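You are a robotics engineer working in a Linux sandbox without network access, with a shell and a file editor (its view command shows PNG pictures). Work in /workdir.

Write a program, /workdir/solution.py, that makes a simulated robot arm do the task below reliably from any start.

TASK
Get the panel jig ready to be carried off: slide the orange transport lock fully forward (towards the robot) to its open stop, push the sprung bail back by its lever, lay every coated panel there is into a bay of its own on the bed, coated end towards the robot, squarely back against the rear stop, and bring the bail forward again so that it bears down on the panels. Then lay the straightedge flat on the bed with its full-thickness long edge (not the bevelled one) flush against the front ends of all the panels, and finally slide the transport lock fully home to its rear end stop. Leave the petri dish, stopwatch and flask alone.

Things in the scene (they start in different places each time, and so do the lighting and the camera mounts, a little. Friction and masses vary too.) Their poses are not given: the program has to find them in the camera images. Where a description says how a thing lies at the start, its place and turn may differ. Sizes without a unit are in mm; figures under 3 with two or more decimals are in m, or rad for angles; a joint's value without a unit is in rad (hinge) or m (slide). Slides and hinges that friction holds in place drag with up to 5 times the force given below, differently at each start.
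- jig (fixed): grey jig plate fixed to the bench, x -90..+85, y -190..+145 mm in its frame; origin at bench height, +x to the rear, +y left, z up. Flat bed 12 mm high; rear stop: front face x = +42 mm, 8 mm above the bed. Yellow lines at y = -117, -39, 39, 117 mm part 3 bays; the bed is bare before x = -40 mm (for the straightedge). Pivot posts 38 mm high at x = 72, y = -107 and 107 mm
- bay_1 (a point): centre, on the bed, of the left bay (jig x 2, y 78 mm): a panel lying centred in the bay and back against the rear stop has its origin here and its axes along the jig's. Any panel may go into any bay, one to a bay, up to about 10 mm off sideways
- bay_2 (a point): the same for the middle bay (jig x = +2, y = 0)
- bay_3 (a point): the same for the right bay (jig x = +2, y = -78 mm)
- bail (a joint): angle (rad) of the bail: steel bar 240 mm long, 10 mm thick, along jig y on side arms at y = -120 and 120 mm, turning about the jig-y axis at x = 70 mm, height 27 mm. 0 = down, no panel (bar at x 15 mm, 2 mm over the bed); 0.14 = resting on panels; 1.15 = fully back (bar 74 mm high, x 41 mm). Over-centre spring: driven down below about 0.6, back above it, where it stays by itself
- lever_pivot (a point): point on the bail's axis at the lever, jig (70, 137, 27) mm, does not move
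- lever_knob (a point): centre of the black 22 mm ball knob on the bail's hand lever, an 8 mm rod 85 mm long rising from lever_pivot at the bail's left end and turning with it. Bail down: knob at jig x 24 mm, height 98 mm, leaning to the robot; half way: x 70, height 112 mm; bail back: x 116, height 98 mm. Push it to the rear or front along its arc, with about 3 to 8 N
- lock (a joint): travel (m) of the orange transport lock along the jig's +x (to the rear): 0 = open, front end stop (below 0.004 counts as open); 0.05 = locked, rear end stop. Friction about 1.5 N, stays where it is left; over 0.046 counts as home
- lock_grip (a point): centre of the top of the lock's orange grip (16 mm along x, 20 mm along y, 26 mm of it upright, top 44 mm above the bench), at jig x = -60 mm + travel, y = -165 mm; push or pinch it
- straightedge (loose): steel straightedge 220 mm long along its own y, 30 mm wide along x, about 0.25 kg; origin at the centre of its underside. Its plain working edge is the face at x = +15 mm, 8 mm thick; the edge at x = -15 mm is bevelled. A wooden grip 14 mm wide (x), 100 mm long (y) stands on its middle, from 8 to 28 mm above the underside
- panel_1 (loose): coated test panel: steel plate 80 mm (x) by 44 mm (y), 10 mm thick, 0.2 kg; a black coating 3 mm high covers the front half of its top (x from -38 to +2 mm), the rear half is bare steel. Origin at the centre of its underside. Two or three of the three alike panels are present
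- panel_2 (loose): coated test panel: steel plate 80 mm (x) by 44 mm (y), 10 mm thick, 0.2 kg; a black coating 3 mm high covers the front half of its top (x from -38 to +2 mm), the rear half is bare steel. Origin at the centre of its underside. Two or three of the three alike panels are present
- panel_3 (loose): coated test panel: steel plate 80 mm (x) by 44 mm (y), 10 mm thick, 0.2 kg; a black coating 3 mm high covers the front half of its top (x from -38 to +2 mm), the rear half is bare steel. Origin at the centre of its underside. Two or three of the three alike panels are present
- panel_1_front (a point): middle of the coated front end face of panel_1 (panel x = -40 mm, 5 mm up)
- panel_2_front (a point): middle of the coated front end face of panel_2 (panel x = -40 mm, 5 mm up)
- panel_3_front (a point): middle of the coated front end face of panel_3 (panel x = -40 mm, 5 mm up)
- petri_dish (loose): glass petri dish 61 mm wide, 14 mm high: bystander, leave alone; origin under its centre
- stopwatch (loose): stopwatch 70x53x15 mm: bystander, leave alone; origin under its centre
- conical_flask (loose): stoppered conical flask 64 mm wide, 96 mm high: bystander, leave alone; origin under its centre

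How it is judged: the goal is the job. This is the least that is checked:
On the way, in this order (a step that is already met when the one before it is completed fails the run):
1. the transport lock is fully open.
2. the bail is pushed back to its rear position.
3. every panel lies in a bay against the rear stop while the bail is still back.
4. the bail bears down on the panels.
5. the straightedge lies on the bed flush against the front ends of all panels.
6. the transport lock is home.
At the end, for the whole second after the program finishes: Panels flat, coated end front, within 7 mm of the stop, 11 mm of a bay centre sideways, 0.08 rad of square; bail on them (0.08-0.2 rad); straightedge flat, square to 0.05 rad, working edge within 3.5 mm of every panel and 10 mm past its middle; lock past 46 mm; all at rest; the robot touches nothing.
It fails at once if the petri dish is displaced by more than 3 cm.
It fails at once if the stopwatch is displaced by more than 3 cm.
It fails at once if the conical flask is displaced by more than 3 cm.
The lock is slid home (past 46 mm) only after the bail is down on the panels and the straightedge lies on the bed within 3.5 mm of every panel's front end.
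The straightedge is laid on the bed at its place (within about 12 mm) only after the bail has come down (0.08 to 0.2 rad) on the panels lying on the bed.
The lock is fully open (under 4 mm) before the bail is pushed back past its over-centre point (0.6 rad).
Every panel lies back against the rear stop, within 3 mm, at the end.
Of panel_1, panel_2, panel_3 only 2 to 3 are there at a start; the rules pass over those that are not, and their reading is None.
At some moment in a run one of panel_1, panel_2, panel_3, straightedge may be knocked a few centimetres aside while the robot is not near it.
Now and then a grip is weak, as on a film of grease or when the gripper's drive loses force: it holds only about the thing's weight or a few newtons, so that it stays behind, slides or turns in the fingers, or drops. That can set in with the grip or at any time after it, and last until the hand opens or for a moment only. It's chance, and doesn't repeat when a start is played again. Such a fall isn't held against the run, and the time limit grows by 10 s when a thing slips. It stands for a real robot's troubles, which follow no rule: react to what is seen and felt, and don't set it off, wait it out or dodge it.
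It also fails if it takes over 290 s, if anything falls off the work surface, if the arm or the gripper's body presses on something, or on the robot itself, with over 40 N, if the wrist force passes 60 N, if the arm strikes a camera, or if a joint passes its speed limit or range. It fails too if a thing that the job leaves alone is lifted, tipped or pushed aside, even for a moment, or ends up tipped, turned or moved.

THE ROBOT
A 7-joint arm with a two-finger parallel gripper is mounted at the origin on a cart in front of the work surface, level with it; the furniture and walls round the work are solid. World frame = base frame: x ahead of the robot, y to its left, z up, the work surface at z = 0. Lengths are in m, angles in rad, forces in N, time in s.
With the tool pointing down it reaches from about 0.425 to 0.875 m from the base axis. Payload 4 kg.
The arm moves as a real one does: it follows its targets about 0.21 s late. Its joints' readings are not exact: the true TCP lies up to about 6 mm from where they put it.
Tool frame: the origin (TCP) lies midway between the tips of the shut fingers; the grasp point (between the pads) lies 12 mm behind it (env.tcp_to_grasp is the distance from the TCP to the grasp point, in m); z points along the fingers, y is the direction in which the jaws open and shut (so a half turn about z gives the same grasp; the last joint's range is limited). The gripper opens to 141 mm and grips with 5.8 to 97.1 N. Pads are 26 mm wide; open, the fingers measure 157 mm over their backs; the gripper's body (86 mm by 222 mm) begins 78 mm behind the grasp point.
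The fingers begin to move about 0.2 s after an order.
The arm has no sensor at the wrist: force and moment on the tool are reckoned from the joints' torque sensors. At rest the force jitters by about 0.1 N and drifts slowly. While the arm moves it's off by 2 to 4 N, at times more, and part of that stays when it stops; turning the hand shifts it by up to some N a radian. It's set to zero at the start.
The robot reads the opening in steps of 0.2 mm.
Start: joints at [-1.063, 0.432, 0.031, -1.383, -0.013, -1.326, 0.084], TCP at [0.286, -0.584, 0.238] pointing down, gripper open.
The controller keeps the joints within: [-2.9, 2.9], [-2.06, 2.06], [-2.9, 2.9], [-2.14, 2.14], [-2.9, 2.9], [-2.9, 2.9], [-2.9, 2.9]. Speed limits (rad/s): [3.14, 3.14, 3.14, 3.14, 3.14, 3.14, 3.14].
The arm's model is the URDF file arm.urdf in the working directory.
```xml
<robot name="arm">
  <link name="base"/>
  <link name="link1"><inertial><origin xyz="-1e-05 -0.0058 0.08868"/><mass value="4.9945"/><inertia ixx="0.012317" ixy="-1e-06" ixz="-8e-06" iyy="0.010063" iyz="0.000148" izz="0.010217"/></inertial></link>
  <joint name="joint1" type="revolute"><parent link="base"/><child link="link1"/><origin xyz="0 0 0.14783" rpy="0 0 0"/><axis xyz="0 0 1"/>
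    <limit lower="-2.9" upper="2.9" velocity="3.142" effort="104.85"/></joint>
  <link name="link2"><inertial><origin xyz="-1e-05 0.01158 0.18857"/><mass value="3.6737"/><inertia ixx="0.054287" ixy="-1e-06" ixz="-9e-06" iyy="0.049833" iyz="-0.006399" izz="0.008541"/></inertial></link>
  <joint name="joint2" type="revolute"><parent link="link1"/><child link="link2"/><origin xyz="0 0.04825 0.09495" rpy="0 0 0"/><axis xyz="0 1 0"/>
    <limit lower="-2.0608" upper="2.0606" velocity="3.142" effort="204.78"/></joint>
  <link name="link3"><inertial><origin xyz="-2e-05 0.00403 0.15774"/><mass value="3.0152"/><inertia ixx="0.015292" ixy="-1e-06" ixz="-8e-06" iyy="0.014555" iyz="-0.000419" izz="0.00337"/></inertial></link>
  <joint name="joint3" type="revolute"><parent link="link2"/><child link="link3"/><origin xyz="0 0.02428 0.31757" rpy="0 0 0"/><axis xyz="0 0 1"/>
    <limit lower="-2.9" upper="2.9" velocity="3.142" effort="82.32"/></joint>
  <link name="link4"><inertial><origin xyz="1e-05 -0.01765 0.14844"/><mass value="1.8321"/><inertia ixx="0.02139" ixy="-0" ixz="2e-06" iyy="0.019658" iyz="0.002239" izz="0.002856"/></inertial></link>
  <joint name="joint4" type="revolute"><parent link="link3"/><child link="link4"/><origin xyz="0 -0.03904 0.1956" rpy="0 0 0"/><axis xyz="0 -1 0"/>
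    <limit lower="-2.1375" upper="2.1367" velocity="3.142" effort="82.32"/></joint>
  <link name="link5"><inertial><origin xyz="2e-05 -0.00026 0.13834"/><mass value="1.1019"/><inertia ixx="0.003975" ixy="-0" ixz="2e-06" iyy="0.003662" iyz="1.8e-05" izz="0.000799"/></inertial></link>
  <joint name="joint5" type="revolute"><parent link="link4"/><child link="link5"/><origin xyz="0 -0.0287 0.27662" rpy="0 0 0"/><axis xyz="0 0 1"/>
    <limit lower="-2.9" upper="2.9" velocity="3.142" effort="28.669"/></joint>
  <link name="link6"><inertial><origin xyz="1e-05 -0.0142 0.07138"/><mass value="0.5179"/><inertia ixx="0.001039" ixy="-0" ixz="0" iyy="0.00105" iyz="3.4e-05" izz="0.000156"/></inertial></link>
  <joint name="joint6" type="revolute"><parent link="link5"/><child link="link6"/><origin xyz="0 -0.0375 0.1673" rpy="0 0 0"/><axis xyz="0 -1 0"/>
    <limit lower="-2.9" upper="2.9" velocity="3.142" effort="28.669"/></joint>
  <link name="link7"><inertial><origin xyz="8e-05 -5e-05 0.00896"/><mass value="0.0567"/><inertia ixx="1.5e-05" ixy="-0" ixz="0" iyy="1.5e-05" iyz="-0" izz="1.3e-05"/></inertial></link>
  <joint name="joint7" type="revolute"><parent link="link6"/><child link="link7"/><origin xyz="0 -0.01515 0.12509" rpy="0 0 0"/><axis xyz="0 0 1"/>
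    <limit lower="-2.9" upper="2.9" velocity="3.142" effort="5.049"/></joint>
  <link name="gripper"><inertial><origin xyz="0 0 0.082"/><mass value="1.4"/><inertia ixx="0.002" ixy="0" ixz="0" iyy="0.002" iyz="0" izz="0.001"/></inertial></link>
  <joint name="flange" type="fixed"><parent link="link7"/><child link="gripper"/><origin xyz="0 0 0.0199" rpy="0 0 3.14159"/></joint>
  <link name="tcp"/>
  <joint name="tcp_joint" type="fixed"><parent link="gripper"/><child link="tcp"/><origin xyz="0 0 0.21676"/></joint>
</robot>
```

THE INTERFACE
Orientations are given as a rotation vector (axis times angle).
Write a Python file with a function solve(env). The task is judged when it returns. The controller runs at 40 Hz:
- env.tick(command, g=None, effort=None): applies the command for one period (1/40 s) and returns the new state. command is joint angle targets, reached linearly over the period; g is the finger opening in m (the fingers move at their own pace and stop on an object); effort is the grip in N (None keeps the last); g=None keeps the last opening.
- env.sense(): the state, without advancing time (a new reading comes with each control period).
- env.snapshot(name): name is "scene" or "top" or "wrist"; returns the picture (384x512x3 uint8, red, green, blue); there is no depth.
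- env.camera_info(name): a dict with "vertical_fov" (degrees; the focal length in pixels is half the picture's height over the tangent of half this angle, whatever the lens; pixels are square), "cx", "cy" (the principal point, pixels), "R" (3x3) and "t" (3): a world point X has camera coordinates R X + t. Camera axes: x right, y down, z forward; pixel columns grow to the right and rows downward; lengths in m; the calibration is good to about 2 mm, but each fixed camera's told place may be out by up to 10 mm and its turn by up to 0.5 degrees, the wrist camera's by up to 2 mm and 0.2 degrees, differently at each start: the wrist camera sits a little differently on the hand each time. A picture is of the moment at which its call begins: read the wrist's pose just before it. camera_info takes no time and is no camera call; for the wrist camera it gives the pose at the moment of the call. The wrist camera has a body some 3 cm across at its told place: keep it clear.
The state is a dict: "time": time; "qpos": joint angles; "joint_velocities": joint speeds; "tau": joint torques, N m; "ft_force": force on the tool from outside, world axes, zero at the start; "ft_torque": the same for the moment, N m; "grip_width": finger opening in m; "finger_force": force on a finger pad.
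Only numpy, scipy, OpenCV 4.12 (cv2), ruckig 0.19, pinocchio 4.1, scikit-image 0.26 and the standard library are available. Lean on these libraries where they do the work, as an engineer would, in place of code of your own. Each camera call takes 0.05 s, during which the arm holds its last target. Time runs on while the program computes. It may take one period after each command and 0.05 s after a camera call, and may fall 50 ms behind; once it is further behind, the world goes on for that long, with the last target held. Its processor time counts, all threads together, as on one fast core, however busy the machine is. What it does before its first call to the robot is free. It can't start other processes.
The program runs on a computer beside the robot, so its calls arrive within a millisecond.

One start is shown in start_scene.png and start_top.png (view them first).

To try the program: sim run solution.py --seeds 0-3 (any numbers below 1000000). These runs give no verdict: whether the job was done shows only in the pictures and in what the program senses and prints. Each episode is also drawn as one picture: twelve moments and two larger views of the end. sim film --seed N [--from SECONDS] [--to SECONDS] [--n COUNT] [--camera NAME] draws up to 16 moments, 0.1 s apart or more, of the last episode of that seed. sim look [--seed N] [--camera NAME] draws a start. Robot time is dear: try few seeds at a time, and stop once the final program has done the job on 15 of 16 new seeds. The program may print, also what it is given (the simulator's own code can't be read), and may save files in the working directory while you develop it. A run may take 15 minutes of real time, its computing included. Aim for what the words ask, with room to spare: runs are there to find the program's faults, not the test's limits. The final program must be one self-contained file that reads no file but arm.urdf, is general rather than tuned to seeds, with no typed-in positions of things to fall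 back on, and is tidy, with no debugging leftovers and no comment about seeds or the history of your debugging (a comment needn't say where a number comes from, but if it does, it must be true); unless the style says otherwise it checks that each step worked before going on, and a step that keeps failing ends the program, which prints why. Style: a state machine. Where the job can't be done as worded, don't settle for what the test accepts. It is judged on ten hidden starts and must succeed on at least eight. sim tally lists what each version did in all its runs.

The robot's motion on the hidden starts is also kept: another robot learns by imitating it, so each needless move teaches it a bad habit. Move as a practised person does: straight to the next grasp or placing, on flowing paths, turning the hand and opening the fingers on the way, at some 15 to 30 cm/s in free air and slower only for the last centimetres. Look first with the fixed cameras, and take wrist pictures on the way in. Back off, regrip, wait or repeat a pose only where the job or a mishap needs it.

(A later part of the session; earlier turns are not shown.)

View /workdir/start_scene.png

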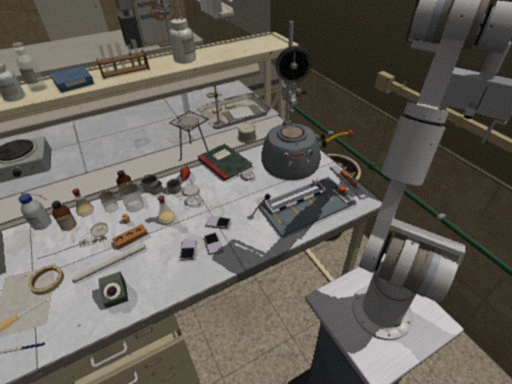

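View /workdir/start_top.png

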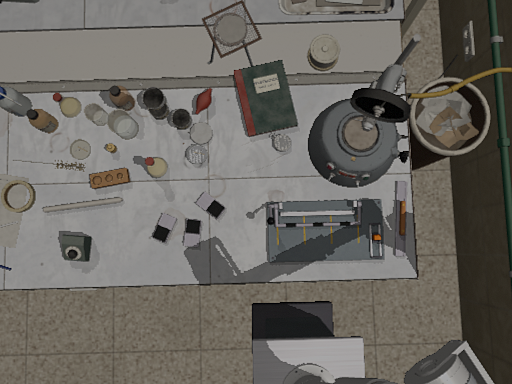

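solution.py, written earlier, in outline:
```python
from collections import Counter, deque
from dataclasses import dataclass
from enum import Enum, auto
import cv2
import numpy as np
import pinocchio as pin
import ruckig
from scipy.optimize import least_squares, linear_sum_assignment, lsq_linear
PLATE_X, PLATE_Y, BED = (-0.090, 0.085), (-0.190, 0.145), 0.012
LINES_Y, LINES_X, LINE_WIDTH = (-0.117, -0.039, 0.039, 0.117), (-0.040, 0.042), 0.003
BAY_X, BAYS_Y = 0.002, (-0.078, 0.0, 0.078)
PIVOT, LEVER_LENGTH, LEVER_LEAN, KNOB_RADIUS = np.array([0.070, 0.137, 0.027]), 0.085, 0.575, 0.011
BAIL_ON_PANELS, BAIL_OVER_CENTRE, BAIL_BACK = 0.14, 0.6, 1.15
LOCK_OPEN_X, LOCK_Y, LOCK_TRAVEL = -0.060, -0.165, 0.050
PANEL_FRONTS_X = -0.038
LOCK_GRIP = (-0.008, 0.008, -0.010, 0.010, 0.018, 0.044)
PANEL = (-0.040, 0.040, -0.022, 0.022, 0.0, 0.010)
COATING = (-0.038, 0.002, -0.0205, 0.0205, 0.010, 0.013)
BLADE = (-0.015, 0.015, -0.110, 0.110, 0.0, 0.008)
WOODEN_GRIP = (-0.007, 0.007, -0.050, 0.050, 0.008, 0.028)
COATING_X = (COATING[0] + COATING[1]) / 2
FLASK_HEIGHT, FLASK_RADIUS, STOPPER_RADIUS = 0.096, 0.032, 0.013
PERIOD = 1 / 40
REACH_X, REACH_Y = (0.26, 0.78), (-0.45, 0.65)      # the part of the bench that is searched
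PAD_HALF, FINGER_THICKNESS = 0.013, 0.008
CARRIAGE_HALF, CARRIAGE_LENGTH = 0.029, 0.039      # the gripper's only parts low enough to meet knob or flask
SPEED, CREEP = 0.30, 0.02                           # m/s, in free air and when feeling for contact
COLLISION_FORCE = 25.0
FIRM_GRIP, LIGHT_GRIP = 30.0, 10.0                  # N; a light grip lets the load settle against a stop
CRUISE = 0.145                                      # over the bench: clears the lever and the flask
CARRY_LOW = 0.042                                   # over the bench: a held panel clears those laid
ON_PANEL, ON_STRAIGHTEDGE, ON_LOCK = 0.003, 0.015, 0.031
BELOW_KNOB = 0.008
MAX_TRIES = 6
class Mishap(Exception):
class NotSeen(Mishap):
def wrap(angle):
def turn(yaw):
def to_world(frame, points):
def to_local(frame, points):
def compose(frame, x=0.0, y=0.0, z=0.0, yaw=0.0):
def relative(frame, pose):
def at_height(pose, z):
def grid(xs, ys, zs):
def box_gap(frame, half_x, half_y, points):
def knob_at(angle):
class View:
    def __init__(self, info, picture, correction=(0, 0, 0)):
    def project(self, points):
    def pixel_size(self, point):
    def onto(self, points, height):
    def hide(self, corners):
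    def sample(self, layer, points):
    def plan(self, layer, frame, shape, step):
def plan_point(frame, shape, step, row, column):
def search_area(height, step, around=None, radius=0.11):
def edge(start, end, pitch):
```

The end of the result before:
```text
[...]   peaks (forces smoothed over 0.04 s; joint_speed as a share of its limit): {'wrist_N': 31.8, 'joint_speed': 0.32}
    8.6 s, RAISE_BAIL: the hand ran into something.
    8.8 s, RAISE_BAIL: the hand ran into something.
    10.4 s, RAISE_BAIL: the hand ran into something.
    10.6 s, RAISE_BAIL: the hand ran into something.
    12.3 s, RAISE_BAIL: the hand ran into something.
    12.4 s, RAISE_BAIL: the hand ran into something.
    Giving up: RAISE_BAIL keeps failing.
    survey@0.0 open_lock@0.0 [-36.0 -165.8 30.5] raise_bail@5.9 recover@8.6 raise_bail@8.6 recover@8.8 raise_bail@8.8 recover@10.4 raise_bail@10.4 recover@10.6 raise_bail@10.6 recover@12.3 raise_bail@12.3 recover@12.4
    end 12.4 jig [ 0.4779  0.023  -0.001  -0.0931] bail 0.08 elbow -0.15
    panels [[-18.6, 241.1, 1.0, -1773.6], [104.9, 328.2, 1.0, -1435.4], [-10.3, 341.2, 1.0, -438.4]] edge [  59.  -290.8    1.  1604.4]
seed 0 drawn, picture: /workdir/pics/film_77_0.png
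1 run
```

```bash
cd /workdir; cat > dev/lg.py <<'E'
import sys,pickle; sys.path.insert(0,'/workdir')
from solution import *
np.set_printoptions(precision=1,suppress=True,linewidth=170,floatmode='fixed',sign=' ')
ticks,shots=pickle.load(open(f'data/runs/r{sys.argv[1]}.pkl','rb')); K=Kinematics(); jig=shots[-1]['jig']
t0,t1,k=float(sys.argv[2]),float(sys.argv[3]),int(sys.argv[4])
for q,g,e,s,tag in [t for t in ticks if t0<=t[3]['time']<=t1][::k]:
    c=relative(jig,K.pose(q))*(1e3,1e3,1e3,57.3); a=relative(jig,K.pose(s['qpos']))*(1e3,1e3,1e3,57.3)
    print('%.2f'%s['time'],tag[:9],c,a,'F',s['ft_force']@turn(jig[3]),'g %.0f %.1f %.0f'%(g*1e3,s['grip_width']*1e3,s['finger_force']))
E
cat > dev/sh.py <<'E'
import sys,pickle; sys.path.insert(0,'/workdir')
from solution import *
ticks,shots=pickle.load(open(f'data/runs/r{sys.argv[1]}.pkl','rb'))
t0,t1=(float(sys.argv[2]),float(sys.argv[3])) if len(sys.argv)>2 else (0,999)
ims=[]
for s in shots:
    if s['n']=='wrist' and t0<=s['s']['time']<=t1:
        im=np.clip(s['im'][:310,:,::-1]*1.2,0,255).astype('uint8'); cv2.putText(im,'%s %.2f'%(s['tag'],s['s']['time']),(5,305),0,.5,(0,255,255)); ims.append(im)
n=4 if len(ims)>9 else 3
while len(ims)%n: ims.append(ims[0]*0)
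cv2.imwrite('m.png',np.vstack([np.hstack(ims[i:i+n]) for i in range(0,len(ims),n)]))
E
python dev/lg.py 0 0 9 3; python dev/sh.py 0
```

View /workdir/m.png

```text
0.52 open_lock [-134.3 -620.1  237.1  -58.7] [-134.3 -620.1  237.1  -58.7] F [ 0.0 -0.2 -0.0] g 0 140.6 0
0.59 open_lock [-134.0 -619.0  236.9  -58.6] [-134.3 -620.1  237.1  -58.7] F [ 0.0 -0.1 -0.5] g 0 140.6 0
0.67 open_lock [-132.8 -614.2  236.0  -58.0] [-134.6 -620.1  237.3  -58.7] F [ 0.2 -0.4  0.3] g 0 140.6 0
0.74 open_lock [-130.4 -604.7  234.2  -56.9] [-135.1 -619.3  236.9  -58.7] F [-1.0 -1.2 -0.1] g 0 137.4 0
0.82 open_lock [-126.8 -590.3  231.5  -55.1] [-133.5 -615.1  235.9  -58.2] F [-0.2 -0.6  0.4] g 0 128.4 0
0.89 open_lock [-122.1 -571.4  228.0  -52.9] [-131.4 -607.5  234.5  -57.2] F [-0.4 -1.1 -0.0] g 0 118.1 0
0.97 open_lock [-116.7 -550.2  224.1  -50.4] [-128.6 -596.1  232.5  -55.8] F [-0.7 -1.3 -0.4] g 0 107.6 0
1.04 open_lock [-111.4 -528.7  220.1  -47.8] [-124.2 -580.4  229.7  -53.9] F [-0.8 -0.3  0.1] g 0 97.0 0
1.12 open_lock [-106.0 -507.2  216.1  -45.2] [-119.0 -561.9  226.5  -51.7] F [-1.4 -0.3 -0.9] g 0 86.3 0
1.19 open_lock [-100.6 -485.8  212.1  -42.7] [-113.4 -541.8  223.0  -49.3] F [-1.3  0.3 -0.4] g 0 75.6 0
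1.27 open_lock [ -95.2 -464.3  208.2  -40.1] [-107.9 -521.0  219.3  -46.8] F [-1.6 -0.5  0.3] g 0 65.1 0
1.34 open_lock [ -89.8 -442.8  204.2  -37.6] [-102.5 -499.8  215.4  -44.3] F [-2.7 -0.5  0.0] g 0 54.5 0
1.42 open_lock [ -84.4 -421.3  200.2  -35.0] [ -97.0 -478.5  211.5  -41.8] F [-3.0  0.7 -1.1] g 0 43.8 0
1.49 open_lock [ -79.0 -399.8  196.2  -32.5] [ -91.6 -457.0  207.6  -39.2] F [-2.7  0.0 -0.7] g 0 33.1 0
1.57 open_lock [ -73.7 -378.4  192.2  -29.9] [ -86.2 -435.5  203.7  -36.7] F [-4.2 -0.1 -0.6] g 0 22.4 0
1.64 open_lock [ -68.3 -356.9  188.2  -27.3] [ -80.7 -413.9  199.7  -34.1] F [-2.6 -0.1 -0.2] g 0 11.8 0
1.72 open_lock [ -62.9 -335.4  184.2  -24.8] [ -75.2 -392.3  195.7  -31.5] F [-4.0  0.0 -1.1] g 0 2.9 0
1.79 open_lock [ -57.5 -313.9  180.3  -22.2] [ -69.7 -370.6  191.8  -28.9] F [-4.2 -0.2 -1.1] g 0 0.6 0
1.87 open_lock [ -52.1 -292.5  176.3  -19.7] [ -64.2 -348.9  187.8  -26.3] F [-4.5 -0.4 -0.9] g 0 0.4 0
1.94 open_lock [ -46.7 -271.0  172.3  -17.1] [ -58.7 -327.1  183.8  -23.7] F [-4.3 -0.5 -0.9] g 0 0.4 0
2.02 open_lock [ -41.4 -249.5  168.3  -14.5] [ -53.3 -305.4  179.8  -21.1] F [-5.6 -0.4 -1.1] g 0 0.4 0
2.09 open_lock [ -36.0 -228.0  164.3  -12.0] [ -47.8 -283.6  175.8  -18.5] F [-6.1 -0.9 -1.5] g 0 0.4 0
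2.17 open_lock [ -30.6 -206.5  160.3   -9.4] [ -42.4 -261.8  171.8  -15.9] F [-6.1 -0.9 -1.6] g 0 0.4 0
2.24 open_lock [ -25.2 -185.1  156.4   -6.9] [ -37.1 -240.1  167.8  -13.3] F [-6.9 -1.5 -0.8] g 0 0.4 0
2.32 open_lock [ -20.2 -165.1  152.6   -4.5] [ -31.7 -218.4  164.3  -10.7] F [-7.1 -1.4 -0.4] g 0 0.4 0
2.39 open_lock [ -16.2 -149.1  149.5   -2.6] [ -26.3 -196.9  161.5   -8.1] F [-7.4 -1.7 -1.2] g 0 0.4 0
2.47 open_lock [ -13.4 -137.9  145.3   -1.3] [ -21.4 -177.0  158.4   -5.8] F [-7.0 -1.6 -0.7] g 0 0.4 0
2.54 open_lock [ -11.8 -131.6  139.3   -0.5] [ -17.3 -159.6  155.0   -3.7] F [-7.3 -2.0 -0.5] g 0 0.4 0
2.67 open_lock [ -11.3 -129.5  133.8   -0.3] [ -12.8 -139.2  147.5   -1.4] F [-6.6 -1.7 -0.9] g 0 0.4 0
2.74 open_lock [ -10.5 -130.3  131.3   -0.2] [ -11.6 -133.0  142.9   -0.7] F [-7.2 -2.1 -1.1] g 0 0.4 0
2.82 open_lock [  -7.6 -134.3  131.0   -0.2] [ -11.1 -130.6  138.7   -0.3] F [-7.4 -2.5 -1.0] g 0 0.4 0
2.89 open_lock [  -2.0 -141.8  131.0   -0.2] [ -10.9 -130.7  135.4   -0.2] F [-7.4 -3.1 -0.2] g 0 0.4 0
2.97 open_lock [   4.6 -150.8  131.0   -0.1] [ -11.1 -132.9  132.1   -0.1] F [-7.1 -1.9 -1.1] g 0 0.4 0
3.04 open_lock [  10.5 -158.8  130.9   -0.0] [  -7.5 -138.4  130.8   -0.1] F [-7.8 -1.8 -0.5] g 0 0.4 0
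3.12 open_lock [  14.0 -163.6  128.7   -0.0] [  -0.7 -145.8  130.6   -0.0] F [-6.4 -2.5 -1.2] g 0 0.4 0
3.19 open_lock [  15.0 -164.9  122.1   -0.0] [   6.4 -153.4  130.2   -0.1] F [-6.7 -3.4 -0.4] g 0 0.4 0
3.27 open_lock [  15.1 -165.0  110.5    0.0] [  10.8 -160.4  128.3   -0.3] F [-7.0 -3.0  1.4] g 0 0.4 0
3.34 open_lock [  15.1 -165.0   95.5    0.0] [  12.0 -166.0  123.1   -0.5] F [-7.8 -4.8 -0.5] g 0 0.4 0
3.42 open_lock [  15.1 -165.0   79.8    0.0] [  14.5 -166.2  115.3   -0.3] F [-7.9 -2.7  0.9] g 0 0.4 0
3.49 open_lock [  15.1 -165.0   64.2    0.0] [  18.0 -165.5  103.6   -0.1] F [-8.2 -2.3  1.2] g 0 0.4 0
3.57 open_lock [  15.1 -165.0   50.7    0.0] [  18.5 -164.4   89.8    0.1] F [-8.4 -2.7 -0.2] g 0 0.4 0
3.64 open_lock [  15.1 -165.0   41.7   -0.0] [  18.7 -163.8   75.4    0.1] F [-7.7 -2.9 -1.7] g 0 0.4 0
3.72 open_lock [  15.1 -165.0   37.2   -0.0] [  18.4 -164.4   62.3    0.1] F [-7.8 -3.0 -1.9] g 0 0.4 0
3.79 open_lock [  15.1 -165.0   34.0   -0.0] [  18.0 -165.0   52.0    0.0] F [-7.6 -3.1 -1.6] g 0 0.4 0
3.87 open_lock [  15.1 -165.0   31.5   -0.0] [  17.3 -165.6   44.5   -0.0] F [-7.9 -3.3 -1.2] g 0 0.4 0
3.94 open_lock [  15.1 -165.0   31.0   -0.0] [  16.5 -166.2   39.1   -0.1] F [-8.1 -2.9 -1.1] g 0 0.4 0
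4.02 open_lock [  14.9 -165.0   31.0    0.0] [  15.8 -166.8   35.5   -0.2] F [-8.3 -2.5 -0.7] g 0 0.4 0
4.09 open_lock [  12.8 -165.0   31.0    0.0] [  15.4 -167.4   33.5   -0.2] F [-8.1 -2.9 -0.6] g 0 0.4 0
4.17 open_lock [   7.6 -165.0   31.0    0.0] [  14.9 -167.0   32.4   -0.2] F [-7.6 -2.4 -0.4] g 0 0.4 0
4.24 open_lock [   1.6 -165.0   31.0    0.0] [  12.7 -166.5   30.9   -0.2] F [-6.8 -2.7 -0.0] g 0 0.4 0
4.32 open_lock [  -4.4 -165.0   31.0    0.0] [  10.5 -166.2   30.0    0.0] F [-0.9 -3.5 -2.2] g 0 0.4 3
4.39 open_lock [ -10.4 -165.0   31.0    0.0] [   7.0 -166.2   30.0    0.1] F [-2.1 -4.0 -2.5] g 0 0.4 3
4.47 open_lock [ -16.4 -165.0   31.0    0.0] [   1.6 -166.1   30.1    0.1] F [-1.7 -4.4 -2.4] g 0 0.4 3
4.54 open_lock [ -22.4 -165.0   31.0    0.0] [  -4.0 -166.0   30.1    0.1] F [-1.7 -5.3 -2.4] g 0 0.4 3
4.62 open_lock [ -28.3 -165.0   31.0    0.0] [  -9.8 -166.0   30.1    0.1] F [-2.3 -5.8 -2.7] g 0 0.4 3
4.69 open_lock [ -32.8 -165.0   31.0    0.0] [ -15.7 -165.9   30.1    0.2] F [-2.3 -5.9 -2.9] g 0 0.4 3
4.77 open_lock [ -34.4 -165.0   31.0    0.0] [ -21.4 -165.9   30.1    0.2] F [-2.5 -6.2 -3.3] g 0 0.4 3
4.84 open_lock [ -35.9 -165.0   31.0    0.0] [ -25.9 -165.9   30.1    0.2] F [-2.6 -6.1 -3.2] g 0 0.4 3
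4.92 open_lock [ -37.4 -165.0   31.0    0.0] [ -29.1 -165.8   30.1    0.2] F [-2.3 -6.0 -3.5] g 0 0.4 3
4.99 open_lock [ -38.9 -165.0   31.0    0.0] [ -31.5 -165.8   30.1    0.2] F [-2.5 -6.0 -3.7] g 0 0.4 3
5.07 open_lock [ -40.4 -165.0   31.0    0.0] [ -33.4 -165.8   30.1    0.2] F [-2.3 -6.1 -3.7] g 0 0.4 3
5.14 open_lock [ -41.9 -165.0   31.0    0.0] [ -35.1 -165.8   30.1    0.2] F [-2.5 -6.2 -3.8] g 0 0.4 3
5.22 open_lock [ -43.4 -165.0   31.0    0.0] [ -35.8 -165.8   30.2    0.2] F [ 0.2 -6.5 -5.9] g 0 0.4 4
5.29 open_lock [ -44.9 -165.0   31.0    0.0] [ -35.9 -165.8   30.3    0.2] F [ 2.9 -6.5 -9.5] g 0 0.4 5
5.37 open_lock [ -46.0 -165.0   31.0    0.0] [ -35.9 -165.8   30.4    0.2] F [  5.5  -6.6 -12.5] g 0 0.4 7
5.44 open_lock [ -46.0 -165.0   31.0    0.0] [ -36.0 -165.8   30.5    0.2] F [  7.8  -7.2 -15.5] g 0 0.4 8
5.52 open_lock [ -35.5 -165.0   31.0    0.0] [ -36.0 -165.8   30.5    0.2] F [  8.3  -7.3 -16.7] g 0 0.4 8
5.59 open_lock [ -33.2 -165.0   31.0    0.0] [ -35.8 -165.7   31.0    0.2] F [ 0.5 -5.6 -8.6] g 0 0.4 4
5.67 open_lock [ -31.2 -165.0   31.1    0.0] [ -35.7 -165.7   31.0    0.2] F [-2.9 -4.5 -5.3] g 0 0.4 3
5.74 open_lock [ -31.0 -165.0   33.3   -0.0] [ -35.6 -165.6   30.8    0.2] F [-6.1 -4.7 -2.1] g 0 0.4 1
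5.82 open_lock [ -31.0 -165.0   39.4   -0.0] [ -35.6 -165.3   31.1    0.2] F [-8.1 -3.1 -1.1] g 0 0.4 0
5.89 open_lock [ -31.0 -165.0   47.8   -0.0] [ -35.0 -165.0   32.5    0.1] F [-7.7 -3.5 -0.8] g 0 0.4 0
5.97 raise_bai [ -31.0 -164.9   55.3    0.0] [ -34.4 -164.6   35.7   -0.0] F [-7.8 -3.5 -1.3] g 44 0.4 0
6.04 raise_bai [ -30.6 -162.8   59.9    0.6] [ -33.3 -164.6   42.0   -0.0] F [-7.9 -3.0 -1.0] g 44 0.4 0
6.12 raise_bai [ -29.4 -156.5   62.3    2.5] [ -32.1 -164.3   48.8    0.2] F [-7.9 -2.8 -1.2] g 44 0.4 0
6.19 raise_bai [ -27.4 -145.4   65.3    5.8] [ -31.1 -162.3   54.4    0.7] F [-7.5 -3.8 -0.8] g 44 6.3 0
6.27 raise_bai [ -24.5 -129.5   69.7   10.6] [ -30.0 -157.3   58.7    2.3] F [-7.9 -4.4 -1.5] g 44 15.8 0
6.34 raise_bai [ -20.9 -109.6   75.1   16.5] [ -28.3 -148.4   62.6    4.8] F [-7.8 -4.0 -1.0] g 44 26.3 0
6.42 raise_bai [-17.1 -88.3  80.9  22.9] [ -25.8 -135.5   66.9    8.4] F [-8.8 -5.2 -0.8] g 44 37.0 0
6.49 raise_bai [-13.2 -66.9  86.7  29.2] [ -22.5 -119.0   71.7   13.3] F [-9.0 -5.3 -0.3] g 44 42.5 0
6.57 raise_bai [ -9.3 -45.5  92.6  35.6] [ -18.8 -100.3   77.0   18.9] F [-9.5 -6.0 -0.9] g 44 43.6 0
6.64 raise_bai [ -5.4 -24.1  98.4  42.0] [-15.0 -80.2  82.6  24.9] F [-9.3 -6.0 -0.3] g 44 44.0 0
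6.72 raise_bai [ -1.6  -2.8 104.2  48.4] [-11.1 -59.5  88.3  31.0] F [-8.9 -6.4 -0.7] g 44 44.0 0
6.79 raise_bai [   2.3   18.6  110.1   54.7] [ -7.3 -38.5  94.0  37.3] F [-10.2  -8.0  -0.9] g 44 44.0 0
6.87 raise_bai [   6.2   40.0  115.9   61.1] [ -3.3 -17.2 100.4  43.7] F [-9.9 -7.8 -0.8] g 44 44.0 0
6.94 raise_bai [  10.1   61.4  121.7   67.5] [   0.8    4.2  107.5   50.2] F [-9.3 -9.7  0.4] g 44 44.0 0
7.02 raise_bai [  13.9   82.7  127.5   73.8] [   4.8   25.7  113.8   56.6] F [ -9.0 -10.9  -1.2] g 44 44.0 0
7.09 raise_bai [  17.5  102.4  132.9   79.7] [   8.6   47.1  119.9   63.1] F [ -9.1 -10.8  -0.3] g 44 44.0 0
7.17 raise_bai [  20.3  118.1  137.2   84.4] [  12.3   68.4  125.7   69.5] F [ -7.6 -11.3   0.6] g 44 44.0 0
7.24 raise_bai [  22.3  129.0  140.1   87.6] [  15.5   89.3  131.2   75.5] F [ -6.0 -11.9  -1.5] g 44 44.0 0
7.32 raise_bai [  23.4  135.0  141.8   89.4] [  17.9  107.7  135.9   80.6] F [ -6.3 -12.2  -0.8] g 44 44.0 0
7.44 raise_bai [  23.8  136.9  142.3   90.0] [  20.9  127.1  141.2   86.4] F [ -5.8 -13.4  -1.0] g 44 44.0 0
7.52 raise_bai [  24.9  137.0  141.2   90.0] [  21.7  133.4  142.9   88.3] F [ -5.2 -13.2  -0.5] g 44 44.0 0
7.59 raise_bai [  27.7  137.0  136.2   90.0] [  22.4  136.5  143.2   89.3] F [ -5.2 -13.4  -0.5] g 44 44.0 0
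7.67 raise_bai [  29.5  137.0  127.0   90.0] [  23.7  137.5  141.8   89.8] F [ -4.5 -13.5  -0.3] g 44 44.0 0
7.74 raise_bai [  29.6  137.0  116.1   90.0] [  24.5  138.0  137.5   90.0] F [ -5.2 -12.9  -0.7] g 44 44.0 0
7.82 raise_bai [  29.6  137.0  106.6   90.0] [  27.0  138.4  131.5   90.1] F [ -4.7 -13.6   0.0] g 44 44.0 0
7.89 raise_bai [  29.6  137.0  101.1   90.0] [  31.0  139.5  123.3   90.1] F [ -3.9 -13.0   0.4] g 44 44.0 0
7.97 raise_bai [  29.6  137.0   97.8   90.0] [  30.6  138.7  114.4   90.1] F [ -5.4 -14.0  -1.0] g 44 44.0 0
8.04 raise_bai [  29.6  137.0   95.0   90.0] [  30.2  137.9  107.4   90.0] F [ -5.1 -13.5  -0.7] g 44 44.0 0
8.12 raise_bai [  29.6  137.0   93.8   90.0] [  30.2  137.3  102.2   90.0] F [ -5.1 -13.5  -0.5] g 44 44.0 0
8.19 raise_bai [  29.8  137.0   93.9   90.0] [  30.2  136.7   98.5   90.0] F [ -5.2 -13.7  -0.6] g 25 44.0 0
8.27 raise_bai [  31.9  137.0   94.9   90.0] [  30.2  136.3   96.3   89.9] F [ -5.7 -13.9  -0.3] g 25 44.0 0
8.34 raise_bai [  38.2  137.0   97.7   90.0] [  30.4  136.2   95.2   89.9] F [ -5.6 -14.0   0.7] g 25 44.0 0
8.42 raise_bai [  46.9  137.0  100.7   90.0] [  29.9  135.8   94.4   90.0] F [ -6.1 -14.0  -0.5] g 25 38.3 0
8.49 raise_bai [  55.9  137.0  102.8   90.0] [  33.3  137.1   95.6   90.1] F [ -7.0 -12.5  -0.3] g 25 29.1 0
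8.57 raise_bai [  64.9  137.0  103.8   90.0] [  36.2  137.1   97.7   89.7] F [-19.7 -13.2  12.3] g 25 25.9 7
8.64 raise_bai [  57.7  136.8  117.6   90.0] [  40.9  137.1  100.4   89.7] F [-28.2 -14.2  26.8] g 44 25.4 11
8.72 raise_bai [  56.8  136.8  119.4   90.0] [  50.2  137.6  102.9   89.6] F [-11.0 -14.1   5.3] g 44 25.2 4
8.79 raise_bai [  62.8  137.0  112.8   90.0] [  55.0  137.1  106.8   89.5] F [ -5.6 -12.6  -2.7] g 44 25.0 1
8.87 raise_bai [  61.8  137.0  114.6   90.0] [  55.6  136.2  110.3   89.6] F [ -8.0 -14.5   0.3] g 44 28.2 1
8.94 raise_bai [  57.6  137.0  121.1   90.0] [  57.7  137.1  112.0   89.8] F [ -7.7 -14.1  -0.4] g 44 37.0 0
```

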